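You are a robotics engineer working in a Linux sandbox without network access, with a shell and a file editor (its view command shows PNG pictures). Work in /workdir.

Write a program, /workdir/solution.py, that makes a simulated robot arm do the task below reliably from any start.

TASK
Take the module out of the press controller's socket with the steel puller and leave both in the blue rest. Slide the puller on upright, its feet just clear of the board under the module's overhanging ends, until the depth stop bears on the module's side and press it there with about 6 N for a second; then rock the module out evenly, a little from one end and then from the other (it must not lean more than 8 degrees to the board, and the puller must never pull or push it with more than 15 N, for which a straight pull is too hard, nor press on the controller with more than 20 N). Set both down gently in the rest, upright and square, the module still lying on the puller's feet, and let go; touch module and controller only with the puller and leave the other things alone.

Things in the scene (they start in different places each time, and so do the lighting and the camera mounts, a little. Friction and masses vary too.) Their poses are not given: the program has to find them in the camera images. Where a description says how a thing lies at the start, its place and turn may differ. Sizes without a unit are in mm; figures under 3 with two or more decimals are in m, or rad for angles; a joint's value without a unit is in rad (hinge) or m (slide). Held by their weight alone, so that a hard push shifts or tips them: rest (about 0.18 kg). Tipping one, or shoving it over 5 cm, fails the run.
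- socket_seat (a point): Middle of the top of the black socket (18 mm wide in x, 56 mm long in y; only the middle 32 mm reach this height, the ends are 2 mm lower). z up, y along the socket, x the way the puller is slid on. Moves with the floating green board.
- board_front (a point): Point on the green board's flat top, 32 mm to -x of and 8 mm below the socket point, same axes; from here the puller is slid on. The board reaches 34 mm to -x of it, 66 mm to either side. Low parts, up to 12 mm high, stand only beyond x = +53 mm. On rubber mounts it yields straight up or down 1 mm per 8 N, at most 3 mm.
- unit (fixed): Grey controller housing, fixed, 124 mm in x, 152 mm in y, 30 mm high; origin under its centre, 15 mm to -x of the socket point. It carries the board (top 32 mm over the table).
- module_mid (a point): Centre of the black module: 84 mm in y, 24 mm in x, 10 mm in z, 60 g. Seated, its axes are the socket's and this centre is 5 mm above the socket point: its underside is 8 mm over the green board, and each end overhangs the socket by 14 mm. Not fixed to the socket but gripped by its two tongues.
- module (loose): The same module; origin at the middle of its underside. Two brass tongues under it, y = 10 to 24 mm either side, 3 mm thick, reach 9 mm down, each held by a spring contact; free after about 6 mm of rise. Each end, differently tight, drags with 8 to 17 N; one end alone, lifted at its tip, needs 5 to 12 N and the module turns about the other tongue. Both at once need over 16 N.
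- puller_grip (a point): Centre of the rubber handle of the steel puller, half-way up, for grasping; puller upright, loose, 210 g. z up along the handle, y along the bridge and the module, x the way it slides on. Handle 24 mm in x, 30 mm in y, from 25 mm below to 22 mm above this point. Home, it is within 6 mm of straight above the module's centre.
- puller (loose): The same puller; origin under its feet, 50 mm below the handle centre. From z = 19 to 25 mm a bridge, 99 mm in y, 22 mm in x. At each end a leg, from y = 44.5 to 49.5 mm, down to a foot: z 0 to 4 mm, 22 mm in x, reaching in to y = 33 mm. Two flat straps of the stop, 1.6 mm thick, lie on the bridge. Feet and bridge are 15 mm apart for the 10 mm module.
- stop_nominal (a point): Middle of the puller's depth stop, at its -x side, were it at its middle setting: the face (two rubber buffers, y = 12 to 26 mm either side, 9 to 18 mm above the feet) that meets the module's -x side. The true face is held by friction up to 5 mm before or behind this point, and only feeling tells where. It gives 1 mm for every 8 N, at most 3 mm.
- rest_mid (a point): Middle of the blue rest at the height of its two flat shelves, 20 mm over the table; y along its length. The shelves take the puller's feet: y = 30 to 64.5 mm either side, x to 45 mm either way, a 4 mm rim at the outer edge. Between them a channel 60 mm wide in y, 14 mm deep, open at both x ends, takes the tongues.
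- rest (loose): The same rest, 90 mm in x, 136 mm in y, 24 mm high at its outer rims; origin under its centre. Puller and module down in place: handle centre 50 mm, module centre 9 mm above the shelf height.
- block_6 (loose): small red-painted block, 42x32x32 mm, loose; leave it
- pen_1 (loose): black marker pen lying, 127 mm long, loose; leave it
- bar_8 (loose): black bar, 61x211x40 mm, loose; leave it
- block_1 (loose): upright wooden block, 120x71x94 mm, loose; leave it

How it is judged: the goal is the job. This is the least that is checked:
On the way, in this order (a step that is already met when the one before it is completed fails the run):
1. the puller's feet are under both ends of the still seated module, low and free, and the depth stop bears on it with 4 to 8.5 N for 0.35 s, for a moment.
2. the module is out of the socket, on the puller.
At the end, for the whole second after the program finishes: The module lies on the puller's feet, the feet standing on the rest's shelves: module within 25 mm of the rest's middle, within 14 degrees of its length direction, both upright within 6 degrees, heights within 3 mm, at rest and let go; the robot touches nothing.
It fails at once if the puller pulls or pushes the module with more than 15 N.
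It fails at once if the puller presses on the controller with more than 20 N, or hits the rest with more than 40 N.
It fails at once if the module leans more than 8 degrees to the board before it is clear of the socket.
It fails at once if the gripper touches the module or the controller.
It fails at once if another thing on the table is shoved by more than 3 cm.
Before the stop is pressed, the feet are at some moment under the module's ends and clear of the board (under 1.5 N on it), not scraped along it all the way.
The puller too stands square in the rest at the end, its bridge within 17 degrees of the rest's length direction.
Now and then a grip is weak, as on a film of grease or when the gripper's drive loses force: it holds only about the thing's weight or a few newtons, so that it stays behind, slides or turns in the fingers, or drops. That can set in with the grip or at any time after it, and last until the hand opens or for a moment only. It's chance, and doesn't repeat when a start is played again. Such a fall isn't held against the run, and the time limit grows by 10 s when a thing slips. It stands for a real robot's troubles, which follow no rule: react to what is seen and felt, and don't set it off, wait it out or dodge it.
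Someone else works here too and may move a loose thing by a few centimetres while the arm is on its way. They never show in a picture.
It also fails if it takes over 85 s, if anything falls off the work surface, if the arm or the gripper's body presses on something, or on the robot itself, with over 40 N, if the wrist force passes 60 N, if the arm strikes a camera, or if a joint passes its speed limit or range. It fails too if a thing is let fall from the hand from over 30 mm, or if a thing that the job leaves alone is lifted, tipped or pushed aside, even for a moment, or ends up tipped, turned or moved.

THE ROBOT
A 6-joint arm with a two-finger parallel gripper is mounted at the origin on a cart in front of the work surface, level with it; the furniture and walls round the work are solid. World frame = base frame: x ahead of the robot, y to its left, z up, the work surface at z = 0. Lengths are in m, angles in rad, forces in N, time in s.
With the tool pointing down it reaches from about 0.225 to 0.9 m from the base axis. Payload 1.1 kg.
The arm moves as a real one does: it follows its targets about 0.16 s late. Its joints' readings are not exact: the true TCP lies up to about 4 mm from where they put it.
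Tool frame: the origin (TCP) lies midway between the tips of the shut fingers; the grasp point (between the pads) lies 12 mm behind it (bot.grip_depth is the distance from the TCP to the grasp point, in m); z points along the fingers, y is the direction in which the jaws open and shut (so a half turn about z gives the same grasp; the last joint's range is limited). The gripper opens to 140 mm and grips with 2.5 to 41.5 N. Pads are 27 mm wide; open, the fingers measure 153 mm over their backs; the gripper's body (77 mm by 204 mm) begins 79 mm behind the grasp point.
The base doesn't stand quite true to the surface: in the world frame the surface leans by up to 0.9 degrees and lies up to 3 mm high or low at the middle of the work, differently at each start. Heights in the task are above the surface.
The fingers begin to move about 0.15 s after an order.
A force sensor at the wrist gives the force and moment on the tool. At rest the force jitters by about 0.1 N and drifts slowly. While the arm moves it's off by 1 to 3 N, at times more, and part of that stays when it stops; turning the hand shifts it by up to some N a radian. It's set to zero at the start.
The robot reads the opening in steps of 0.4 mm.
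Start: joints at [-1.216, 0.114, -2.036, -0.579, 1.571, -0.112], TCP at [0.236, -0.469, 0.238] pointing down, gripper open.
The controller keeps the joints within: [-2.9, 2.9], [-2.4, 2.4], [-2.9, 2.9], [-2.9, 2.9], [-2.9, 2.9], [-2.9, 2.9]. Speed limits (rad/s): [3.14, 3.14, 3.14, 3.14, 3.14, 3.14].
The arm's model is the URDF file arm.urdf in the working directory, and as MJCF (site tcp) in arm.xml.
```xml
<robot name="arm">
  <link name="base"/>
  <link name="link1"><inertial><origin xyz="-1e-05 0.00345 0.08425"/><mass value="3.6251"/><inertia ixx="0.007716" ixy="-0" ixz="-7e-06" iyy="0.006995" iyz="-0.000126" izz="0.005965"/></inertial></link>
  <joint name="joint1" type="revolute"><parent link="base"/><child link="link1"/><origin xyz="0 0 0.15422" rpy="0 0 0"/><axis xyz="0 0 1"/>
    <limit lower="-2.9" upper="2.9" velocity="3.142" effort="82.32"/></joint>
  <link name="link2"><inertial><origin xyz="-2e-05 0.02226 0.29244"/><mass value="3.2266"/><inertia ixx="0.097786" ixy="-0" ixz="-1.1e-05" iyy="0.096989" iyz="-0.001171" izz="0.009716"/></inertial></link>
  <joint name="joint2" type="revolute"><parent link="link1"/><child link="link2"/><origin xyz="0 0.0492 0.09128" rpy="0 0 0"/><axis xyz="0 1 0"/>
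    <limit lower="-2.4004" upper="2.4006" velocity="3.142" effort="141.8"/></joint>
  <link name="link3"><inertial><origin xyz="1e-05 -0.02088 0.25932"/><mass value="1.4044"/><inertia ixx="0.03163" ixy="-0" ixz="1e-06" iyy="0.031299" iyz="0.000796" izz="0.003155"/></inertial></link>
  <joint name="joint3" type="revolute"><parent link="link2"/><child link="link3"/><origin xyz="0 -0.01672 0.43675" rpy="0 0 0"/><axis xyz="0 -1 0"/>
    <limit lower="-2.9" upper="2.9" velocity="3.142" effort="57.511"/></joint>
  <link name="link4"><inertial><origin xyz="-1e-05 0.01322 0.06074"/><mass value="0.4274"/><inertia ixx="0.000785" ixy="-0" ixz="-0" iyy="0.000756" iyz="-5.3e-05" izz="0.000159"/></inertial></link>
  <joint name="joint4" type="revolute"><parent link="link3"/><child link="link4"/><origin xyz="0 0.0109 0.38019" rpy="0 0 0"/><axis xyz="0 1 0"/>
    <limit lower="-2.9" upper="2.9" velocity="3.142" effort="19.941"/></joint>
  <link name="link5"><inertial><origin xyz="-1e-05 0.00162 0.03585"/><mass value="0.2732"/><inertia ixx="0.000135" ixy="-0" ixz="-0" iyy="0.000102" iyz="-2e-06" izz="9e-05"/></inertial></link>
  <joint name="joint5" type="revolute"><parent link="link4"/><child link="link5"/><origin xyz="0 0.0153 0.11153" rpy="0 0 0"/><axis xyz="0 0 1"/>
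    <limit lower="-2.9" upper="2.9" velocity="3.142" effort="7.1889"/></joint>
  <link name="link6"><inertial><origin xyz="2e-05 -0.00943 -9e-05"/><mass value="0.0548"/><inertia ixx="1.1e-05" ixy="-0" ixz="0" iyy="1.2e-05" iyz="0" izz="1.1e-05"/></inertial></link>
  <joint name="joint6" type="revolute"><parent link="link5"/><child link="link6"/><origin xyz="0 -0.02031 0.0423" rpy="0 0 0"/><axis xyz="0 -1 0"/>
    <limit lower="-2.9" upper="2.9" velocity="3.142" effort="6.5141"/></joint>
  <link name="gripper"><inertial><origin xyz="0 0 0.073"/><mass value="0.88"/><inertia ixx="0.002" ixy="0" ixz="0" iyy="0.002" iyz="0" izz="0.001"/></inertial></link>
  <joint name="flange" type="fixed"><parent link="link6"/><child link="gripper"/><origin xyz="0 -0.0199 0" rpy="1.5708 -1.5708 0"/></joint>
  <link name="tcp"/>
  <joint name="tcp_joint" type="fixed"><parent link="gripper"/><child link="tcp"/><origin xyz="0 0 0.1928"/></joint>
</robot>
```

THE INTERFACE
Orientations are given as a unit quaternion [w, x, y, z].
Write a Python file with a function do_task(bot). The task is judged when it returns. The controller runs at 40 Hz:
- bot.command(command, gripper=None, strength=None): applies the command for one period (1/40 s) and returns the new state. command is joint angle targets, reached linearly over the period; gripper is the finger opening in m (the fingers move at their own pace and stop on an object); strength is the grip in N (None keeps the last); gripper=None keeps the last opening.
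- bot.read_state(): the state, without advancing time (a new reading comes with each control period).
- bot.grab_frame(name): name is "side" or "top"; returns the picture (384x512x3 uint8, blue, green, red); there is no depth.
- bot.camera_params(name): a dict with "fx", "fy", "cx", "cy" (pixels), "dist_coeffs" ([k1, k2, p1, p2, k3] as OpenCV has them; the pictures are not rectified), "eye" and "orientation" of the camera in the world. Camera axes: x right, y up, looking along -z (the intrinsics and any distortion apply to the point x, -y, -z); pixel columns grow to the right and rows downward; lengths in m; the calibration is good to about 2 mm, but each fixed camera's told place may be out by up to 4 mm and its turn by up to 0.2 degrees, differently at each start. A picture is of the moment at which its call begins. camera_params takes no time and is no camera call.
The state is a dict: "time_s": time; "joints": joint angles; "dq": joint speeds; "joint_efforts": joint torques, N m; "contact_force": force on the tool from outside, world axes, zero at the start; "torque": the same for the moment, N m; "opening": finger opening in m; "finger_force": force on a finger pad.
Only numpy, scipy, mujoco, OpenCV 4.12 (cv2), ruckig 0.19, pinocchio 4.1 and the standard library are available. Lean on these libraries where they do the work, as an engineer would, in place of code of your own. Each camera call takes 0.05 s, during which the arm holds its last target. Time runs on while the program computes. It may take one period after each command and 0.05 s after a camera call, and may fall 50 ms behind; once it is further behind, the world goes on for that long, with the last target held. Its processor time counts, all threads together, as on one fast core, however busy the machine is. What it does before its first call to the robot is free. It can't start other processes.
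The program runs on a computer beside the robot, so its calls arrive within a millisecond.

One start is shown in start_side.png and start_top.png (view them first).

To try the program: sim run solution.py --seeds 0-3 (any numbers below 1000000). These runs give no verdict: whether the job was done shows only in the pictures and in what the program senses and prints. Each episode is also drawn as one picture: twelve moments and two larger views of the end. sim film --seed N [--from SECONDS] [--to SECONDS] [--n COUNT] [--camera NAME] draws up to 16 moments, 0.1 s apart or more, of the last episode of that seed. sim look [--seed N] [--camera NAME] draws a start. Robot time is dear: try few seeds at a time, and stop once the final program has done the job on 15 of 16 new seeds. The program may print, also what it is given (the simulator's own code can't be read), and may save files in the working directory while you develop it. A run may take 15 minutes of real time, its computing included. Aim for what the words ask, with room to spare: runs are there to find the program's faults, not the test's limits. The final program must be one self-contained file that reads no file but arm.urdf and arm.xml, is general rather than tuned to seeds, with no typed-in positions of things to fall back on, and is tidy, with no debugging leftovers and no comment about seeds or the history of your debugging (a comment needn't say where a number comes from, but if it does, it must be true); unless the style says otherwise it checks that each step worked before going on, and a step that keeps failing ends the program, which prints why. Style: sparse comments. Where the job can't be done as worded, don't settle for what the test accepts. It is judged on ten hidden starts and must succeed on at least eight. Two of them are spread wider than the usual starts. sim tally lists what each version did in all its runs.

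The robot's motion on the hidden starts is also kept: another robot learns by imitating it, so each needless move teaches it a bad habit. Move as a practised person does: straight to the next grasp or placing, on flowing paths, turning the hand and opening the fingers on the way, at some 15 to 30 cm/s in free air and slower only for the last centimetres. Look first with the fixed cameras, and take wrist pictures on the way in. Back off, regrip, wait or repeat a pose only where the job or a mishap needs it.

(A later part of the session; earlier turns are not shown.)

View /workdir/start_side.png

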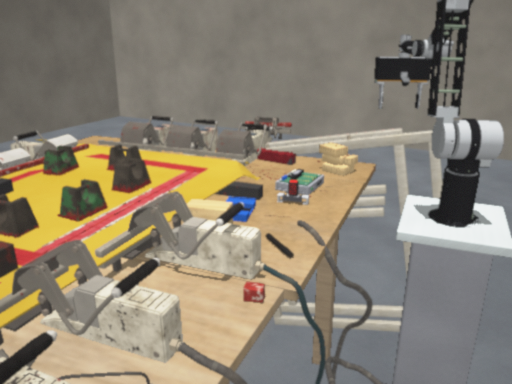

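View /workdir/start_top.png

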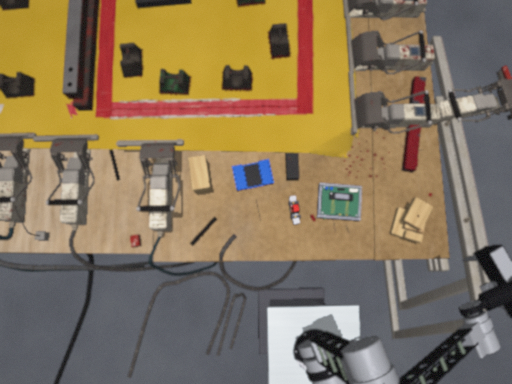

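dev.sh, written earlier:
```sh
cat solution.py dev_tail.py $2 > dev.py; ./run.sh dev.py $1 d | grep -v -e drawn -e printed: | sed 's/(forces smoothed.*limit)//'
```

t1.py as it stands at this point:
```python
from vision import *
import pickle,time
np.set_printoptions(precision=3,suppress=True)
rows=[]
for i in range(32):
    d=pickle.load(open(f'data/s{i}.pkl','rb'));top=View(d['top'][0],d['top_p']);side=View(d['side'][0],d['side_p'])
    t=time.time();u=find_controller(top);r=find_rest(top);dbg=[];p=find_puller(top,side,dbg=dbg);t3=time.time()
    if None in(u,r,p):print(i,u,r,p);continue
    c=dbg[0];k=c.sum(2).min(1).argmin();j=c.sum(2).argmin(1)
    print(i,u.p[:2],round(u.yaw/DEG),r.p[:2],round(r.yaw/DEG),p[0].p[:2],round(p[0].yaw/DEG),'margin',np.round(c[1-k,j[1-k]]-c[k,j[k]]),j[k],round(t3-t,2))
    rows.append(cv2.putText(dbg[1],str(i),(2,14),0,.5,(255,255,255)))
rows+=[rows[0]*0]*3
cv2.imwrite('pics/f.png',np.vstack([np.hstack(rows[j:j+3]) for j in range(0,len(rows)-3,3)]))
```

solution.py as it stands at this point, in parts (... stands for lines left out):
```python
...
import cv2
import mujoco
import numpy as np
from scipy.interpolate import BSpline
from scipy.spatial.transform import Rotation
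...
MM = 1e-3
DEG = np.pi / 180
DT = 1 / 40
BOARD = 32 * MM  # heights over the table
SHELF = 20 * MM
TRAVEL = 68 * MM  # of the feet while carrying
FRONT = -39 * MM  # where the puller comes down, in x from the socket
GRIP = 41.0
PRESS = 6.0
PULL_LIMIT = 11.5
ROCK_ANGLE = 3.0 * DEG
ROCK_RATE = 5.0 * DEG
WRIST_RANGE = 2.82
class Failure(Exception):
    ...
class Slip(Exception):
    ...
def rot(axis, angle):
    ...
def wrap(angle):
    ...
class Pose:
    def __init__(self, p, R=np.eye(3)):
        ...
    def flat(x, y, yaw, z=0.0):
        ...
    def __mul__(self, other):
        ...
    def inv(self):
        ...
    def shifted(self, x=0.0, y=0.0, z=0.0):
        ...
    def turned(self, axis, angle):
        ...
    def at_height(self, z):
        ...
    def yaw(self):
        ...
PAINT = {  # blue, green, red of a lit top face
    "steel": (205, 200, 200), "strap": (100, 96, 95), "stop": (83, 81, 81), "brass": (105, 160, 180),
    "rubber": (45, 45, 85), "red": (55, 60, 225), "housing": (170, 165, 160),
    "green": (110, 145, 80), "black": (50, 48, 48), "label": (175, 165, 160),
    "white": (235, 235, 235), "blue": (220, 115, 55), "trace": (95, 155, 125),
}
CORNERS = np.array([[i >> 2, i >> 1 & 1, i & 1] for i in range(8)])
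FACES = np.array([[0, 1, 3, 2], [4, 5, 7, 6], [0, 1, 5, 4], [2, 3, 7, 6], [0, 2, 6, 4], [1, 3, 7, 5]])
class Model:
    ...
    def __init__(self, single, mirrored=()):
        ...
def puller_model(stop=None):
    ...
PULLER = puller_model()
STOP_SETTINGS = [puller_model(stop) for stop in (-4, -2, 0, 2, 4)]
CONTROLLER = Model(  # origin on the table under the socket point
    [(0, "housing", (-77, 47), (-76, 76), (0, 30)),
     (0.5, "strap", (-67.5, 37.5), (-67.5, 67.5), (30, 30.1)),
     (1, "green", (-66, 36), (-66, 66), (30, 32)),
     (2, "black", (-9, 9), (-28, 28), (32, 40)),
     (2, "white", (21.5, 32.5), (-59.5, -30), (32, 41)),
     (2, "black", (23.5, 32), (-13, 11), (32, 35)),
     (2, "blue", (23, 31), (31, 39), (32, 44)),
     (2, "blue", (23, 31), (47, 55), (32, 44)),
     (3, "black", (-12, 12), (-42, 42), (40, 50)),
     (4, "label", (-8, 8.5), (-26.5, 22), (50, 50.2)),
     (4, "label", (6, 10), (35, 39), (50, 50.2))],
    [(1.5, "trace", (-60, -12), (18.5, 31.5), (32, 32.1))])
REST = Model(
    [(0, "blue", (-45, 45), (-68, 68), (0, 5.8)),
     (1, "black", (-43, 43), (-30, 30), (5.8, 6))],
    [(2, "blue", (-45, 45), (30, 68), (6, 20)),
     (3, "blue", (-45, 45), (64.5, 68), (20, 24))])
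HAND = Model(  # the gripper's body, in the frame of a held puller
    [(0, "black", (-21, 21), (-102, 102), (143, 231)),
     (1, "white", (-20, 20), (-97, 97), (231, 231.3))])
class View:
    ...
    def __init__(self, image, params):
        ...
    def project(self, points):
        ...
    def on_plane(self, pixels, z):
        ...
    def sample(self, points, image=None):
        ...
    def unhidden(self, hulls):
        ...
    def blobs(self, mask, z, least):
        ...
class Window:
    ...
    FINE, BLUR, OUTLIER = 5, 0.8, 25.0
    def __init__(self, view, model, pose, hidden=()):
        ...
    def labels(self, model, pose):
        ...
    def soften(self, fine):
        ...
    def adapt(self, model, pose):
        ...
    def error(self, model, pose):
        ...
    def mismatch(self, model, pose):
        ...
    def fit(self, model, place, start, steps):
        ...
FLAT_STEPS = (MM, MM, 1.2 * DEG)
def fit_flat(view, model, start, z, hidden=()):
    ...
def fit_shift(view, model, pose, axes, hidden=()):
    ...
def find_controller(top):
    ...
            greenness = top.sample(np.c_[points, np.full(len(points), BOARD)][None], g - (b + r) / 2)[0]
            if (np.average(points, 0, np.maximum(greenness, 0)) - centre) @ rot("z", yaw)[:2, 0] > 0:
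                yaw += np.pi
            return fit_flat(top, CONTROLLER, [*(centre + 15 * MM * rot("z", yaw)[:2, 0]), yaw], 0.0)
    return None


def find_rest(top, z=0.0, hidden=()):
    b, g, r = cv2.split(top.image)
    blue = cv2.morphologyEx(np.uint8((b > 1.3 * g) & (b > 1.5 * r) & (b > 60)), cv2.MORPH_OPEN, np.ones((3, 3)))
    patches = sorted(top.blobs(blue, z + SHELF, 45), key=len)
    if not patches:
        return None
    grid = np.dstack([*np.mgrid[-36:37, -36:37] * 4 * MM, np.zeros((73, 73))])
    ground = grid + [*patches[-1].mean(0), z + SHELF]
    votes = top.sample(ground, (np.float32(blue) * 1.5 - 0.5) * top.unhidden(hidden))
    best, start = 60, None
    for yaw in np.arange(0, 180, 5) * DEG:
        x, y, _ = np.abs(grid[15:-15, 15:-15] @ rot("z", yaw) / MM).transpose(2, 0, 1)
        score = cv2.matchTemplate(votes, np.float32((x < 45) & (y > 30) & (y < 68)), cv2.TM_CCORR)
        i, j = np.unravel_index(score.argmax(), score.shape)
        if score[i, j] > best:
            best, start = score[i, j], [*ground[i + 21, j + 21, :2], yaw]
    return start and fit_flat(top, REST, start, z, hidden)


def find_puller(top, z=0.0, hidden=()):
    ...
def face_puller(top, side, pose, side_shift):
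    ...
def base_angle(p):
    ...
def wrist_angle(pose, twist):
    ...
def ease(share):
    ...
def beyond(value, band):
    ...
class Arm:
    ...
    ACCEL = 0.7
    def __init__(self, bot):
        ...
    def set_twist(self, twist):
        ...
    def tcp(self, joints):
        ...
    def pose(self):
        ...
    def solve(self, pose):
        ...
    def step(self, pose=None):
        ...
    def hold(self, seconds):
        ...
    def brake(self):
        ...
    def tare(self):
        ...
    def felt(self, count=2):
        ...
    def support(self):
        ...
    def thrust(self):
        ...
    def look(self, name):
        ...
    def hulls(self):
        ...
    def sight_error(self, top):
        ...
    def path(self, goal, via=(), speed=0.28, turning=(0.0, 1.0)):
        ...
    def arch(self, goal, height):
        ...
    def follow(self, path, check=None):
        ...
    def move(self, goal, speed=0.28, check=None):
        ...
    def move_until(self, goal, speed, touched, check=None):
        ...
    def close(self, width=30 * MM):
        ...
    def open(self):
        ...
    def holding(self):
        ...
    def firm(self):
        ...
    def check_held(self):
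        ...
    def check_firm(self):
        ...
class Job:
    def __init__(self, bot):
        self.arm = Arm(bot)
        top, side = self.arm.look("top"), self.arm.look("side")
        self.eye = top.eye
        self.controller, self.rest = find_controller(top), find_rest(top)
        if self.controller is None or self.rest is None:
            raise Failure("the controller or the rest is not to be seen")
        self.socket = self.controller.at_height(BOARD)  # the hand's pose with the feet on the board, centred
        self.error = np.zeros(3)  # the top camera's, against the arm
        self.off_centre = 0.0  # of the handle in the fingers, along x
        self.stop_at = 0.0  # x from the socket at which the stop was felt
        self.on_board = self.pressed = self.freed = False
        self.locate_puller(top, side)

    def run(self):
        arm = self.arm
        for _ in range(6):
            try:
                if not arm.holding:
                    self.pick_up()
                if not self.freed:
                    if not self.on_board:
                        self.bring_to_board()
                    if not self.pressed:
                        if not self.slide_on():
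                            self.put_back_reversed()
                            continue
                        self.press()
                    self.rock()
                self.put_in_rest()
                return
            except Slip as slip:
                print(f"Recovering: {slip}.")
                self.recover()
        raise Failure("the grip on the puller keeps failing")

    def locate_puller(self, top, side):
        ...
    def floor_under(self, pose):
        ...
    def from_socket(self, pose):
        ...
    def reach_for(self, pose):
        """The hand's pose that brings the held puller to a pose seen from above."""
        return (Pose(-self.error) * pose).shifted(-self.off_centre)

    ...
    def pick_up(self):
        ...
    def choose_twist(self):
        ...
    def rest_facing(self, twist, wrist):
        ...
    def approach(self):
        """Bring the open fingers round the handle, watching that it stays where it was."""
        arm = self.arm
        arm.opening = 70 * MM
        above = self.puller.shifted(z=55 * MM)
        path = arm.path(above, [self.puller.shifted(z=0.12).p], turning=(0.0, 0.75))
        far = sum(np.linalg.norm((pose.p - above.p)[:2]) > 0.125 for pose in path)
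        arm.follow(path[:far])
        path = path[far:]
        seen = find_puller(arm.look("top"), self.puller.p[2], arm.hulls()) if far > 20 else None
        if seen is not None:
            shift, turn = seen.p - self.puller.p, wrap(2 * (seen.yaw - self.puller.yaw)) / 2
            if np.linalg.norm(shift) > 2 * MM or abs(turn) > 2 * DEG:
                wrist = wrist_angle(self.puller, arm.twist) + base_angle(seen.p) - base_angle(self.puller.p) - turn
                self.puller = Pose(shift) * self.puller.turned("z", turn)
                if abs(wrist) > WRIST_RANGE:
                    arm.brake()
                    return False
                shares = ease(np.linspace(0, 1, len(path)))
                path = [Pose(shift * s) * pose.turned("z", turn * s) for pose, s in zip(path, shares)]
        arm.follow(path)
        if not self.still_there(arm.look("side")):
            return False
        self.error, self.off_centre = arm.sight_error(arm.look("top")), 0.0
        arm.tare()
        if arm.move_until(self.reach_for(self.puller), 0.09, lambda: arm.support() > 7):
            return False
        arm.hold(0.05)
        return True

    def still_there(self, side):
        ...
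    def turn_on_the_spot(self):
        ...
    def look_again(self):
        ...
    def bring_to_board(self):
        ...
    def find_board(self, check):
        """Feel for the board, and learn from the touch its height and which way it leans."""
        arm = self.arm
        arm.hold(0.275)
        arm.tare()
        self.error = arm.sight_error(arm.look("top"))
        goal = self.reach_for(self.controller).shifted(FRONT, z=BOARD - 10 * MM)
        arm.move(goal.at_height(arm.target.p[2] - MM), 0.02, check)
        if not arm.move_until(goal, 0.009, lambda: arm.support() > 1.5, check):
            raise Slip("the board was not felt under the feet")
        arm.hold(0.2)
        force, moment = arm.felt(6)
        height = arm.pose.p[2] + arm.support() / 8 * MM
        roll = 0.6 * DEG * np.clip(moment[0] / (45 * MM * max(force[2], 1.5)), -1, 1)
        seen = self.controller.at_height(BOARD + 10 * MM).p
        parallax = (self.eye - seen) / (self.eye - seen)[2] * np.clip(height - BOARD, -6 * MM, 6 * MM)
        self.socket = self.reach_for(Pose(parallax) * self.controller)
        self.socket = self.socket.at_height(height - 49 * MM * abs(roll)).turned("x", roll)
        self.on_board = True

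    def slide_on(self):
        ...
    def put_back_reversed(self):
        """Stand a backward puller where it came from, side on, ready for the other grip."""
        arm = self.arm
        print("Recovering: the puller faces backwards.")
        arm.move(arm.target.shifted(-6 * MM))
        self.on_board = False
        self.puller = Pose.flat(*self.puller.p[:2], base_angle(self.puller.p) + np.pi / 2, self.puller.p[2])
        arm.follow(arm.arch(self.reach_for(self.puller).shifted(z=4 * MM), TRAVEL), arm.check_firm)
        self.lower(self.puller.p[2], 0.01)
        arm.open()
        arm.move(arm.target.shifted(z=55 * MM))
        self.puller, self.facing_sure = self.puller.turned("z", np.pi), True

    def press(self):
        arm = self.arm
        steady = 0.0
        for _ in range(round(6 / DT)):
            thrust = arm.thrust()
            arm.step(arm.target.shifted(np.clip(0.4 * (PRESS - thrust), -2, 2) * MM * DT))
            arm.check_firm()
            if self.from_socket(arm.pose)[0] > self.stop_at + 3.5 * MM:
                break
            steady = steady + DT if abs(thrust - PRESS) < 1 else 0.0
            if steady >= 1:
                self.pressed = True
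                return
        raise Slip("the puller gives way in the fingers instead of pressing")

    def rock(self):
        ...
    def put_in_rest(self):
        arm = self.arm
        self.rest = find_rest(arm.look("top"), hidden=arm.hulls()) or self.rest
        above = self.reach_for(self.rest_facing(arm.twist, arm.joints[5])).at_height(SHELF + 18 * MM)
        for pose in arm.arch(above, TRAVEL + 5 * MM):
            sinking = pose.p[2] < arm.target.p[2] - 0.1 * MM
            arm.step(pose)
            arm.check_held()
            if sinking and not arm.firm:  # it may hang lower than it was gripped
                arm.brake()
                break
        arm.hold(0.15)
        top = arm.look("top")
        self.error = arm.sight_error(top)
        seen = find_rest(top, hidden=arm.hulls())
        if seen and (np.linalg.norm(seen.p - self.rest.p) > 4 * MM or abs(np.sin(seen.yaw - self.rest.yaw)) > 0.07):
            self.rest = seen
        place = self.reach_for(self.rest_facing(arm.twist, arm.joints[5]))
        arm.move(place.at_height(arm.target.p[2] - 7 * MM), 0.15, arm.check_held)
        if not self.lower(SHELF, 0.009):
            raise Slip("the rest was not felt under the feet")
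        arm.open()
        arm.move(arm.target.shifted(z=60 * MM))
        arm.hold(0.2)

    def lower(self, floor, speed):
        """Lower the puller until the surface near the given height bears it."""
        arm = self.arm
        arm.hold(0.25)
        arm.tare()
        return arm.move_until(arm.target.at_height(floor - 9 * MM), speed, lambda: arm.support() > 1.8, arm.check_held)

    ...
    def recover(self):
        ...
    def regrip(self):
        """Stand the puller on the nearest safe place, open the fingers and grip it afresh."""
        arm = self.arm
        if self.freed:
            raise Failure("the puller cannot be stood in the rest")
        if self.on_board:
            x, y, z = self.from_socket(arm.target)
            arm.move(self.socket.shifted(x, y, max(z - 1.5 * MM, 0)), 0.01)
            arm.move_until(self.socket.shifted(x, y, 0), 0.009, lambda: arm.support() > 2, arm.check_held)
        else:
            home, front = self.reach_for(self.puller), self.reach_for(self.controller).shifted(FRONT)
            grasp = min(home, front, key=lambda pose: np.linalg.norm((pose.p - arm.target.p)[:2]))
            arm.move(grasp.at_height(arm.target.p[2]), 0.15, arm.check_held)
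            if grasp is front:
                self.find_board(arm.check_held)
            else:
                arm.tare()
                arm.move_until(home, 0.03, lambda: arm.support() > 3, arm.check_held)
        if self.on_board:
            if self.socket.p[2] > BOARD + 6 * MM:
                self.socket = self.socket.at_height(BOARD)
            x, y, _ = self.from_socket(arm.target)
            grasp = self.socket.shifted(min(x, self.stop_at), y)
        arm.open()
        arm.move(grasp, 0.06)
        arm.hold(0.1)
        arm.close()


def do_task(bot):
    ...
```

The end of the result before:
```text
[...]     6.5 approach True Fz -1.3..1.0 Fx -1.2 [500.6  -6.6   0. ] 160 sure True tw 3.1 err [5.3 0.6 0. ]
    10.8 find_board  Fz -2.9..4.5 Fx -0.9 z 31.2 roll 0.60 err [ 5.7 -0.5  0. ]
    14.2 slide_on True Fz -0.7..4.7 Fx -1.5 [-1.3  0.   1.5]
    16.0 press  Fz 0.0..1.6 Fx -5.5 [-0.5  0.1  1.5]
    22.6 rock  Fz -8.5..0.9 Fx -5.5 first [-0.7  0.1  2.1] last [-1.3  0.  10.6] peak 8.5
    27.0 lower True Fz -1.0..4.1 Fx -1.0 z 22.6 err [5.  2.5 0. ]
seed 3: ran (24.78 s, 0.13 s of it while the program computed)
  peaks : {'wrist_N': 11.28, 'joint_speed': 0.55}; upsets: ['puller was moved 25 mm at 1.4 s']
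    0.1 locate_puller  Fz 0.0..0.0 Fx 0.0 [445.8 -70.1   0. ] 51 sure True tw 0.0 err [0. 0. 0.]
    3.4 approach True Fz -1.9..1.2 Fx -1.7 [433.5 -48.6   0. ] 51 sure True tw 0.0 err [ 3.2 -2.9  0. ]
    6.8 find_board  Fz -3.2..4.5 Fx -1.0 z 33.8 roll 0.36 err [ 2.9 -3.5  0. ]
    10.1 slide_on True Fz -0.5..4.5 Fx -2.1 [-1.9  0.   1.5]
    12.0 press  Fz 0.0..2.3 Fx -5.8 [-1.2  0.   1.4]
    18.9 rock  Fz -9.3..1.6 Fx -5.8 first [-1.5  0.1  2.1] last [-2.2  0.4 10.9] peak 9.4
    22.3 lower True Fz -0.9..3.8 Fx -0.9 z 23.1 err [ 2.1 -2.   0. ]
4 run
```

```bash
cd /workdir; cat > ends.py <<'E'
from solution import *
import pickle,sys
np.set_printoptions(precision=1,suppress=True)
ims=[]
for i in range(int(sys.argv[1]),int(sys.argv[2])+1):
    try:P=pickle.load(open(f'data/d{i}.pkl','rb'))['pics']
    except Exception:print(i,'none');continue
    u=find_controller(View(*P[0][2:4]));top,side=View(*P[-2][2:4]),View(*P[-1][2:4]);p=P[-1][4].copy();p[2]=.04;row=[]
    for v,im,c in((side,P[-1][2],p),(top,P[-2][2],u.p+[0,0,.03])):
        c=v.project(c).astype(int);h=26;row.append(cv2.resize(im[c[1]-h:c[1]+h,c[0]-h:c[0]+h],(230,230),interpolation=cv2.INTER_CUBIC))
    lab=np.array([[[0,y,50] for y in range(-20,17,6)]])*MM@u.R.T+u.p
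    print(i,View(*P[0][2:4]).sample(lab).min(2)[0],top.sample(lab).min(2)[0],top.sample(lab,top.unhidden(P[-2][6]))[0].mean())
    ims.append(cv2.putText(np.hstack(row),str(i),(2,14),0,.5,(255,255,255)))
ims+=[ims[0]*0]*3
cv2.imwrite('pics/f.png',np.vstack([np.hstack(ims[j:j+4]) for j in range(0,len(ims)-3,4)]))
E
python3 ends.py 0 3; python3 plot.py d1 6 27
```

View /workdir/pics/f.png

View /workdir/pics/plot.png

```text
0 [148.3 150.2 151.6 150.6 151.8 152.  149.1] [57.  56.8 51.1 47.  50.2 51.9 50.3] 1.0
1 [139.  141.1 142.7 141.4 141.9 142.1 134.4] [57.5 52.8 49.7 48.8 44.1 46.6 54. ] 1.0
2 [144.5 149.2 145.7 148.2 148.1 147.  143.3] [57.7 60.  49.4 41.6 41.1 42.6 51. ] 1.0
3 [154.5 157.7 155.8 158.  159.6 158.7 154.1] [68.6 59.5 63.9 67.2 70.7 69.2 66.1] 1.0
```

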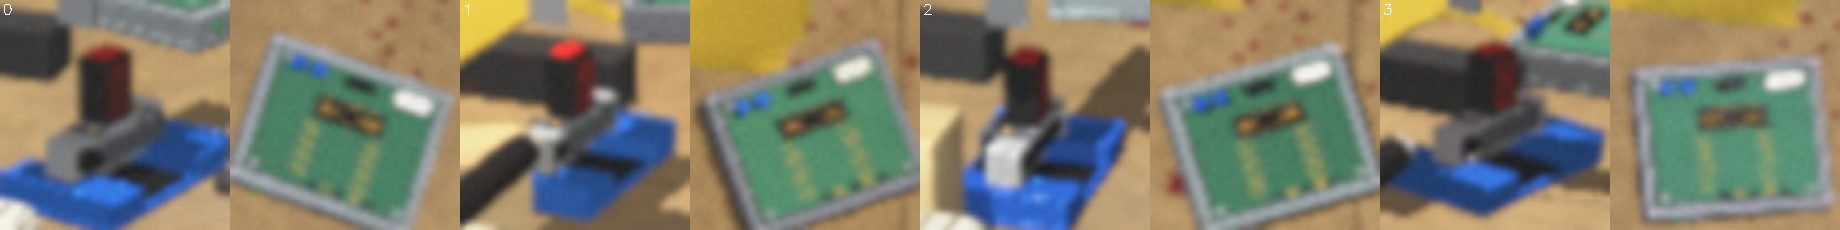

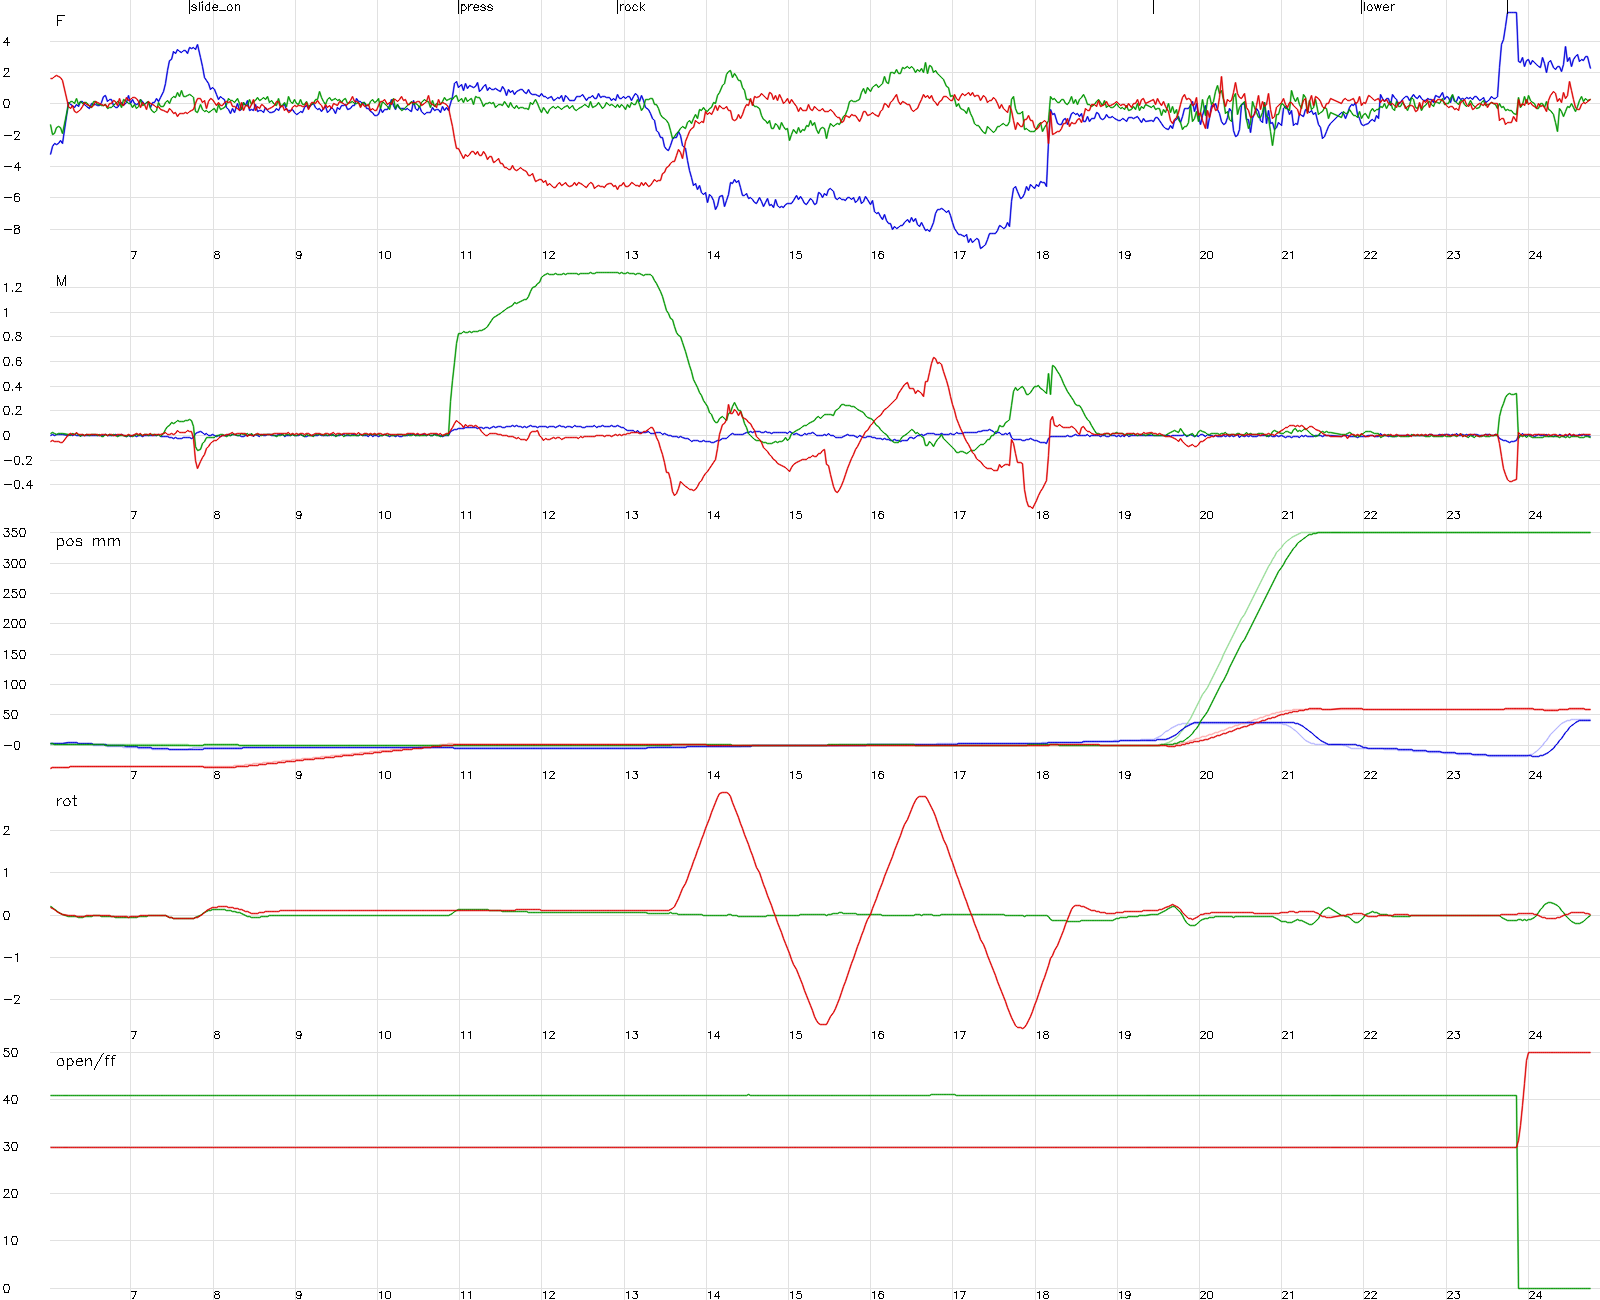

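```bash
cd /workdir; python3 - <<'E'
s=open('solution.py').read()
def rep(a,b):
    global s
    assert s.count(a)==1,a
    s=s.replace(a,b)
rep('''                self.pressed = True
                return
''','''                self.pressed = True
                arm.move_until(arm.target.shifted(-2 * MM), 0.003, lambda: arm.thrust() < 3, arm.check_firm)
                return
''')
rep("        self.off_centre = 0.0  # of the handle in the fingers, along x\n","")
rep("return (Pose(-self.error) * pose).shifted(-self.off_centre)","return Pose(-self.error) * pose")
rep('self.error, self.off_centre = arm.sight_error(arm.look("top")), 0.0','self.error = arm.sight_error(arm.look("top"))')
rep("SHELF + 18 * MM","SHELF + 16 * MM")
rep('''        arm.hold(0.15)
        top = arm.look("top")
''','''        arm.hold(0.25)
        arm.tare()
        top = arm.look("top")
        if module_seated(top, self.controller, arm.hulls()):
            return False
''')
rep('''        arm.move(place.at_height(arm.target.p[2] - 7 * MM), 0.15, arm.check_held)
        if not self.lower(SHELF, 0.009):
            raise Slip("the rest was not felt under the feet")
        arm.open()
        arm.move(arm.target.shifted(z=60 * MM))
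        arm.hold(0.2)

    def lower(self, floor, speed):
        """Lower the puller until the surface near the given height bears it."""
        arm = self.arm
        arm.hold(0.25)
        arm.tare()
        return arm.move_until(arm.target.at_height(floor - 9 * MM), speed, lambda: arm.support() > 1.8, arm.check_held)
''','''        if np.linalg.norm((place.p - arm.target.p)[:2]) > 6 * MM:
            arm.move(place.at_height(arm.target.p[2]), 0.15, arm.check_held)
            arm.hold(0.25)
            arm.tare()
        arm.move(place.at_height(arm.target.p[2] - 5 * MM), 0.04, arm.check_held)
        self.set_down(SHELF)
        arm.hold(0.2)
        return True

    def set_down(self, floor):
        """Lower the puller until the surface near the given height bears it, and let go."""
        arm = self.arm
        if not arm.move_until(arm.target.at_height(floor - 10 * MM), 0.009,
                              lambda: arm.support() > 1.8, arm.check_held):
            raise Failure("nothing is felt under the feet where the puller is to stand")
        arm.open()
        arm.move(arm.target.shifted(z=55 * MM))
''')
rep('''        self.lower(self.puller.p[2], 0.01)
        arm.open()
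        arm.move(arm.target.shifted(z=55 * MM))
''','''        arm.hold(0.25)
        arm.tare()
        self.set_down(self.puller.p[2])
''')
rep('''                self.put_in_rest()
                return
''','''                if self.put_in_rest():
                    return
                print("Recovering: the module is still in its socket.")
                self.pressed = self.freed = False
''')
rep('''        if self.freed:
            raise Failure("the puller cannot be stood in the rest")
''','')
rep('''def find_rest(''','''def module_seated(top, controller, hidden):
    """Whether the module's pale label shows over the black socket."""
    label = np.array([[[0, y, 50] for y in range(-20, 17, 6)]]) * MM @ controller.R.T + controller.p
    return top.sample(label, top.unhidden(hidden)).min() == 1 and top.sample(label).min() > 105


def find_rest(''')
open('solution.py','w').write(s)
E
sed -i 's/lower/set_down/g' dev_tail.py; ./dev.sh 4-13
```

```text
seed 4: ran (26.4 s, 0.2 s of it while the program computed)
  peaks : {'wrist_N': 9.96, 'joint_speed': 0.57}
    0.1 locate_puller  Fz 0.0..0.0 Fx 0.0 [447.5 -32.8   0. ] 83 sure True tw 0.0 err [0. 0. 0.]
    3.7 approach True Fz -2.2..1.8 Fx -0.9 [447.5 -32.8   0. ] 83 sure True tw 0.0 err [-3.4  1.1  0. ]
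    8.1 find_board  Fz -2.8..3.8 Fx -1.3 z 30.6 roll -0.46 err [-2.6  1.8  0. ]
    11.4 slide_on True Fz -0.4..3.9 Fx -2.3 [-2.  -0.   1.5]
    14.0 press  Fz 0.0..2.0 Fx -5.5 [-1.5 -0.   1.3]
    20.1 rock  Fz -8.0..1.3 Fx -4.6 first [-2.4 -0.6  3.3] last [-2.9  0.1  9.5] peak 8.2
    24.8 set_down  Fz -0.3..5.8 Fx -1.4 z 66.4 err [-3.6  1.3  0. ]
seed 5: ran (26.14 s, 0.12 s of it while the program computed)
  peaks : {'wrist_N': 9.28, 'joint_speed': 0.64}
    0.1 locate_puller  Fz 0.0..0.0 Fx 0.0 [534.4 -33.8   0. ] -77 sure True tw 0.0 err [0. 0. 0.]
    3.7 approach True Fz -1.2..1.5 Fx -1.6 [534.4 -33.8   0. ] -77 sure True tw 0.0 err [0.5 0.2 0. ]
    7.7 find_board  Fz -3.0..4.2 Fx -1.5 z 30.4 roll 0.60 err [-0.   0.3  0. ]
    11.0 slide_on True Fz -0.3..4.3 Fx -1.6 [-3.2  0.   1.5]
    13.6 press  Fz 0.0..1.4 Fx -5.7 [-2.6  0.1  1.2]
    19.7 rock  Fz -7.6..0.5 Fx -4.7 first [-3.4  0.4  3.6] last [-3.2 -0.2 10.4] peak 7.7
    24.5 set_down  Fz -0.7..4.8 Fx -0.9 z 71.3 err [0.7 1.6 0. ]
seed 6: ran (27.12 s, 0.14 s of it while the program computed)
  peaks : {'wrist_N': 10.39, 'joint_speed': 0.53}
    0.1 locate_puller  Fz 0.0..0.0 Fx 0.0 [510.    0.3   0. ] -73 sure True tw 0.0 err [0. 0. 0.]
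    3.8 approach True Fz -1.4..1.9 Fx -1.4 [510.    0.3   0. ] -73 sure True tw 0.0 err [ 4.2 -1.3  0. ]
    8.0 find_board  Fz -2.9..4.1 Fx -2.7 z 31.4 roll 0.60 err [ 4.6 -3.1  0. ]
    11.9 slide_on True Fz -0.4..4.4 Fx -2.1 [ 5.6 -0.   1.5]
    14.5 press  Fz 0.0..2.3 Fx -5.8 [6.2 0.  1.4]
    20.5 rock  Fz -8.5..1.9 Fx -5.1 first [5.1 0.6 2.9] last [ 4.7 -0.9  9.5] peak 8.6
    25.5 set_down  Fz -0.5..4.6 Fx -0.7 z 67.3 err [ 3.6 -0.1  0. ]
seed 7: ran (26.72 s, 0.12 s of it while the program computed)
  peaks : {'wrist_N': 10.92, 'joint_speed': 0.69}
    0.1 locate_puller  Fz 0.0..0.0 Fx 0.0 [419.5  50.9   0. ] -115 sure True tw 0.0 err [0. 0. 0.]
    4.0 approach True Fz -1.9..1.4 Fx -0.6 [419.5  50.9   0. ] -115 sure True tw 0.0 err [4.4 1.  0. ]
    8.2 find_board  Fz -2.8..4.2 Fx -1.1 z 31.1 roll 0.46 err [ 4.  -0.1  0. ]
    11.5 slide_on True Fz -0.8..4.2 Fx -2.0 [-1.8  0.   1.4]
    14.1 press  Fz 0.0..2.0 Fx -5.5 [-1.3  0.1  1.5]
    20.7 rock  Fz -9.0..0.0 Fx -4.0 first [-2.   0.4  3.3] last [-2.7  0.1 10. ] peak 9.1
    25.1 set_down  Fz -0.6..4.7 Fx -1.0 z 71.6 err [3.1 2.2 0. ]
seed 8: ran (32.5 s, 0.2 s of it while the program computed)
  peaks : {'wrist_N': 9.44, 'joint_speed': 0.71}; upsets: ['puller was moved 16 mm at 1.9 s']
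    0.1 locate_puller  Fz 0.0..0.0 Fx 0.0 [ 422.  -101.1    0. ] 163 sure True tw 0.0 err [0. 0. 0.]
    2.5 approach False Fz -1.3..1.1 Fx -3.5 [ 422.  -101.1    0. ] 163 sure True tw -1.6 err [0. 0. 0.]
    4.2 locate_puller  Fz 0.0..0.0 Fx 0.0 [431. -88.   0.] 163 sure True tw -1.6 err [0. 0. 0.]
    4.2 look_again  Fz -1.4..1.0 Fx -3.4 
    6.4 approach True Fz -1.1..1.5 Fx -2.8 [431. -88.   0.] 163 sure True tw -1.6 err [-0.2 -0.3  0. ]
    10.4 turn_on_the_spot  Fz -2.3..2.1 Fx -1.2 
    14.8 find_board  Fz -2.6..4.3 Fx -1.2 z 31.2 roll 0.60 err [ 0.8 -1.6  0. ]
    17.9 slide_on True Fz -0.4..4.2 Fx -2.4 [-5.3  0.   1.4]
    20.4 press  Fz 0.0..2.2 Fx -5.8 [-4.9  0.1  1.5]
    26.5 rock  Fz -7.4..0.0 Fx -4.2 first [-6.2  0.1  4.2] last [-6.1 -0.4 10.3] peak 7.6
    30.9 set_down  Fz -0.2..7.4 Fx -1.2 z 66.1 err [ 0.9 -0.8  0. ]
seed 9: ran (33.87 s, 0.28 s of it while the program computed)
  peaks : {'wrist_N': 10.65, 'joint_speed': 0.21}; upsets: ['puller was moved 22 mm at 2.5 s']
    0.1 locate_puller  Fz 0.0..0.0 Fx 0.0 [490.6 104.4   0. ] 37 sure True tw 0.0 err [0. 0. 0.]
    3.0 approach False Fz -1.2..1.7 Fx -0.9 [490.6 104.4   0. ] 37 sure True tw 0.0 err [0. 0. 0.]
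    4.7 locate_puller  Fz 0.0..0.0 Fx 0.0 [471.9  93.5   0. ] 37 sure True tw 0.0 err [0. 0. 0.]
    4.7 look_again  Fz -1.8..1.0 Fx -1.2 
    6.8 approach True Fz -1.1..1.7 Fx -0.9 [471.9  93.5   0. ] 37 sure True tw 0.0 err [7.6 1.6 0. ]
    10.3 find_board  Fz -2.5..5.1 Fx -0.9 z 32.7 roll 0.43 err [7.1 0.9 0. ]
    13.6 slide_on True Fz -0.2..5.1 Fx -1.2 [-2.4  0.   1.5]
    15.3 press EXC Fz -0.5..0.6 Fx -1.4 [ 1.1 -0.   1.7]
    Recovering: the puller gives way in the fingers instead of pressing.
    16.4 regrip  Fz -0.0..3.6 Fx -1.5 [-2.1  0.1 -0. ]
    16.9 slide_on EXC Fz -0.2..2.0 Fx -0.2 [-2.8  0.2  1.4]
    Recovering: the grip has gone weak.
    17.9 regrip  Fz -0.0..2.5 Fx -0.3 [-1.8 -0.3  0.4]
    18.9 slide_on True Fz -0.4..2.6 Fx -2.2 [ 1.2 -0.4  1.7]
    21.4 press  Fz 0.0..1.8 Fx -5.5 [ 1.6 -0.2  1.5]
    27.6 rock  Fz -9.0..0.5 Fx -4.6 first [-0.2 -0.   4.9] last [ 0.5 -0.8 11.4] peak 9.1
    32.2 set_down  Fz -0.2..5.3 Fx -0.9 z 66.0 err [7.4 2.2 0. ]
seed 10: ran (26.98 s, 0.11 s of it while the program computed)
  peaks : {'wrist_N': 9.85, 'joint_speed': 0.62}
    0.1 locate_puller  Fz 0.0..0.0 Fx 0.0 [433.5  63.3   0. ] -180 sure True tw 0.0 err [0. 0. 0.]
    3.7 approach True Fz -1.5..1.5 Fx -1.1 [433.5  63.3   0. ] -180 sure True tw 3.1 err [2.2 1.8 0. ]
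    8.2 find_board  Fz -1.8..4.8 Fx -1.1 z 31.0 roll 0.60 err [1.8 1.3 0. ]
    11.2 slide_on True Fz -1.1..5.1 Fx -1.8 [-7.1  0.   1.5]
    13.7 press  Fz 0.0..1.3 Fx -5.4 [-6.6  0.1  1.4]
    20.2 rock  Fz -8.4..0.3 Fx -4.5 first [-7.3  0.5  2.9] last [-8.   0.5  9.6] peak 8.6
    25.4 set_down  Fz -0.1..5.9 Fx -0.6 z 66.3 err [2.3 2.3 0. ]
seed 11: ran (27.94 s, 0.19 s of it while the program computed)
  peaks : {'wrist_N': 9.97, 'joint_speed': 0.63}
    0.1 locate_puller  Fz 0.0..0.0 Fx 0.0 [477.9  43.4   0. ] 114 sure True tw 0.0 err [0. 0. 0.]
    4.0 approach True Fz -1.9..1.6 Fx -1.2 [477.9  43.4   0. ] 114 sure True tw 0.0 err [-2.5 -0.5  0. ]
    7.8 find_board  Fz -3.1..4.4 Fx -0.8 z 32.8 roll 0.38 err [-3.  -1.4  0. ]
    11.0 slide_on True Fz -0.9..4.3 Fx -1.8 [-3.1 -0.   1.5]
    13.7 press  Fz 0.0..1.3 Fx -5.6 [-2.2 -0.   1.4]
    19.9 rock  Fz -8.6..0.9 Fx -5.1 first [-4.3  0.   4.8] last [-3.8 -0.7 11.2] peak 8.6
    26.3 set_down  Fz -0.3..5.8 Fx -0.6 z 67.0 err [-3.4 -0.   0. ]
seed 12: ran (26.96 s, 0.18 s of it while the program computed)
  peaks : {'wrist_N': 10.87, 'joint_speed': 0.65}
    0.1 locate_puller  Fz 0.0..0.0 Fx 0.0 [504.4 106.1   0. ] -140 sure True tw 0.0 err [0. 0. 0.]
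    4.4 approach True Fz -1.7..1.3 Fx -1.7 [504.4 106.1   0. ] -140 sure True tw 0.0 err [2.  2.8 0. ]
    8.7 find_board  Fz -2.4..4.6 Fx -0.8 z 32.3 roll -0.54 err [1.1 2.3 0. ]
    11.6 slide_on True Fz -0.7..4.5 Fx -2.1 [-8.1  0.   1.4]
    14.1 press  Fz 0.0..1.6 Fx -5.9 [-7.6  0.   1.4]
    20.4 rock  Fz -8.8..0.1 Fx -4.3 first [-9.   0.3  4.9] last [-9.6  0.1 10.9] peak 9.0
    25.3 set_down  Fz -0.2..7.1 Fx -1.1 z 65.9 err [1.8 3.8 0. ]
seed 13: ran (30.9 s, 0.12 s of it while the program computed)
  peaks : {'wrist_N': 9.45, 'joint_speed': 0.69}; upsets: ['puller was moved 32 mm at 2.0 s']
    0.1 locate_puller  Fz 0.0..0.0 Fx 0.0 [510.3  18.1   0. ] -135 sure True tw 0.0 err [0. 0. 0.]
    4.1 approach True Fz -1.2..1.3 Fx -2.4 [493.1  -8.6   0. ] -136 sure True tw 0.0 err [4.  0.4 0. ]
    Recovering: the grip has gone weak.
    11.9 find_board  Fz -2.7..3.4 Fx -0.4 z 31.3 roll 0.11 err [ 3.7 -0.6  0. ]
    12.7 regrip  Fz -3.1..3.6 Fx -0.5 [-39.2   0.7  -0.2]
    15.7 slide_on True Fz -1.2..2.0 Fx -2.0 [-6.5  0.   1.5]
    18.2 press  Fz -0.7..0.5 Fx -5.7 [-5.9  0.1  1.2]
    24.3 rock  Fz -7.8..0.0 Fx -4.4 first [-7.7  0.1  4.4] last [-6.9 -0.3 10.5] peak 8.0
    29.3 set_down  Fz -0.2..5.4 Fx -1.0 z 67.7 err [4.  1.6 0. ]
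10 run
```

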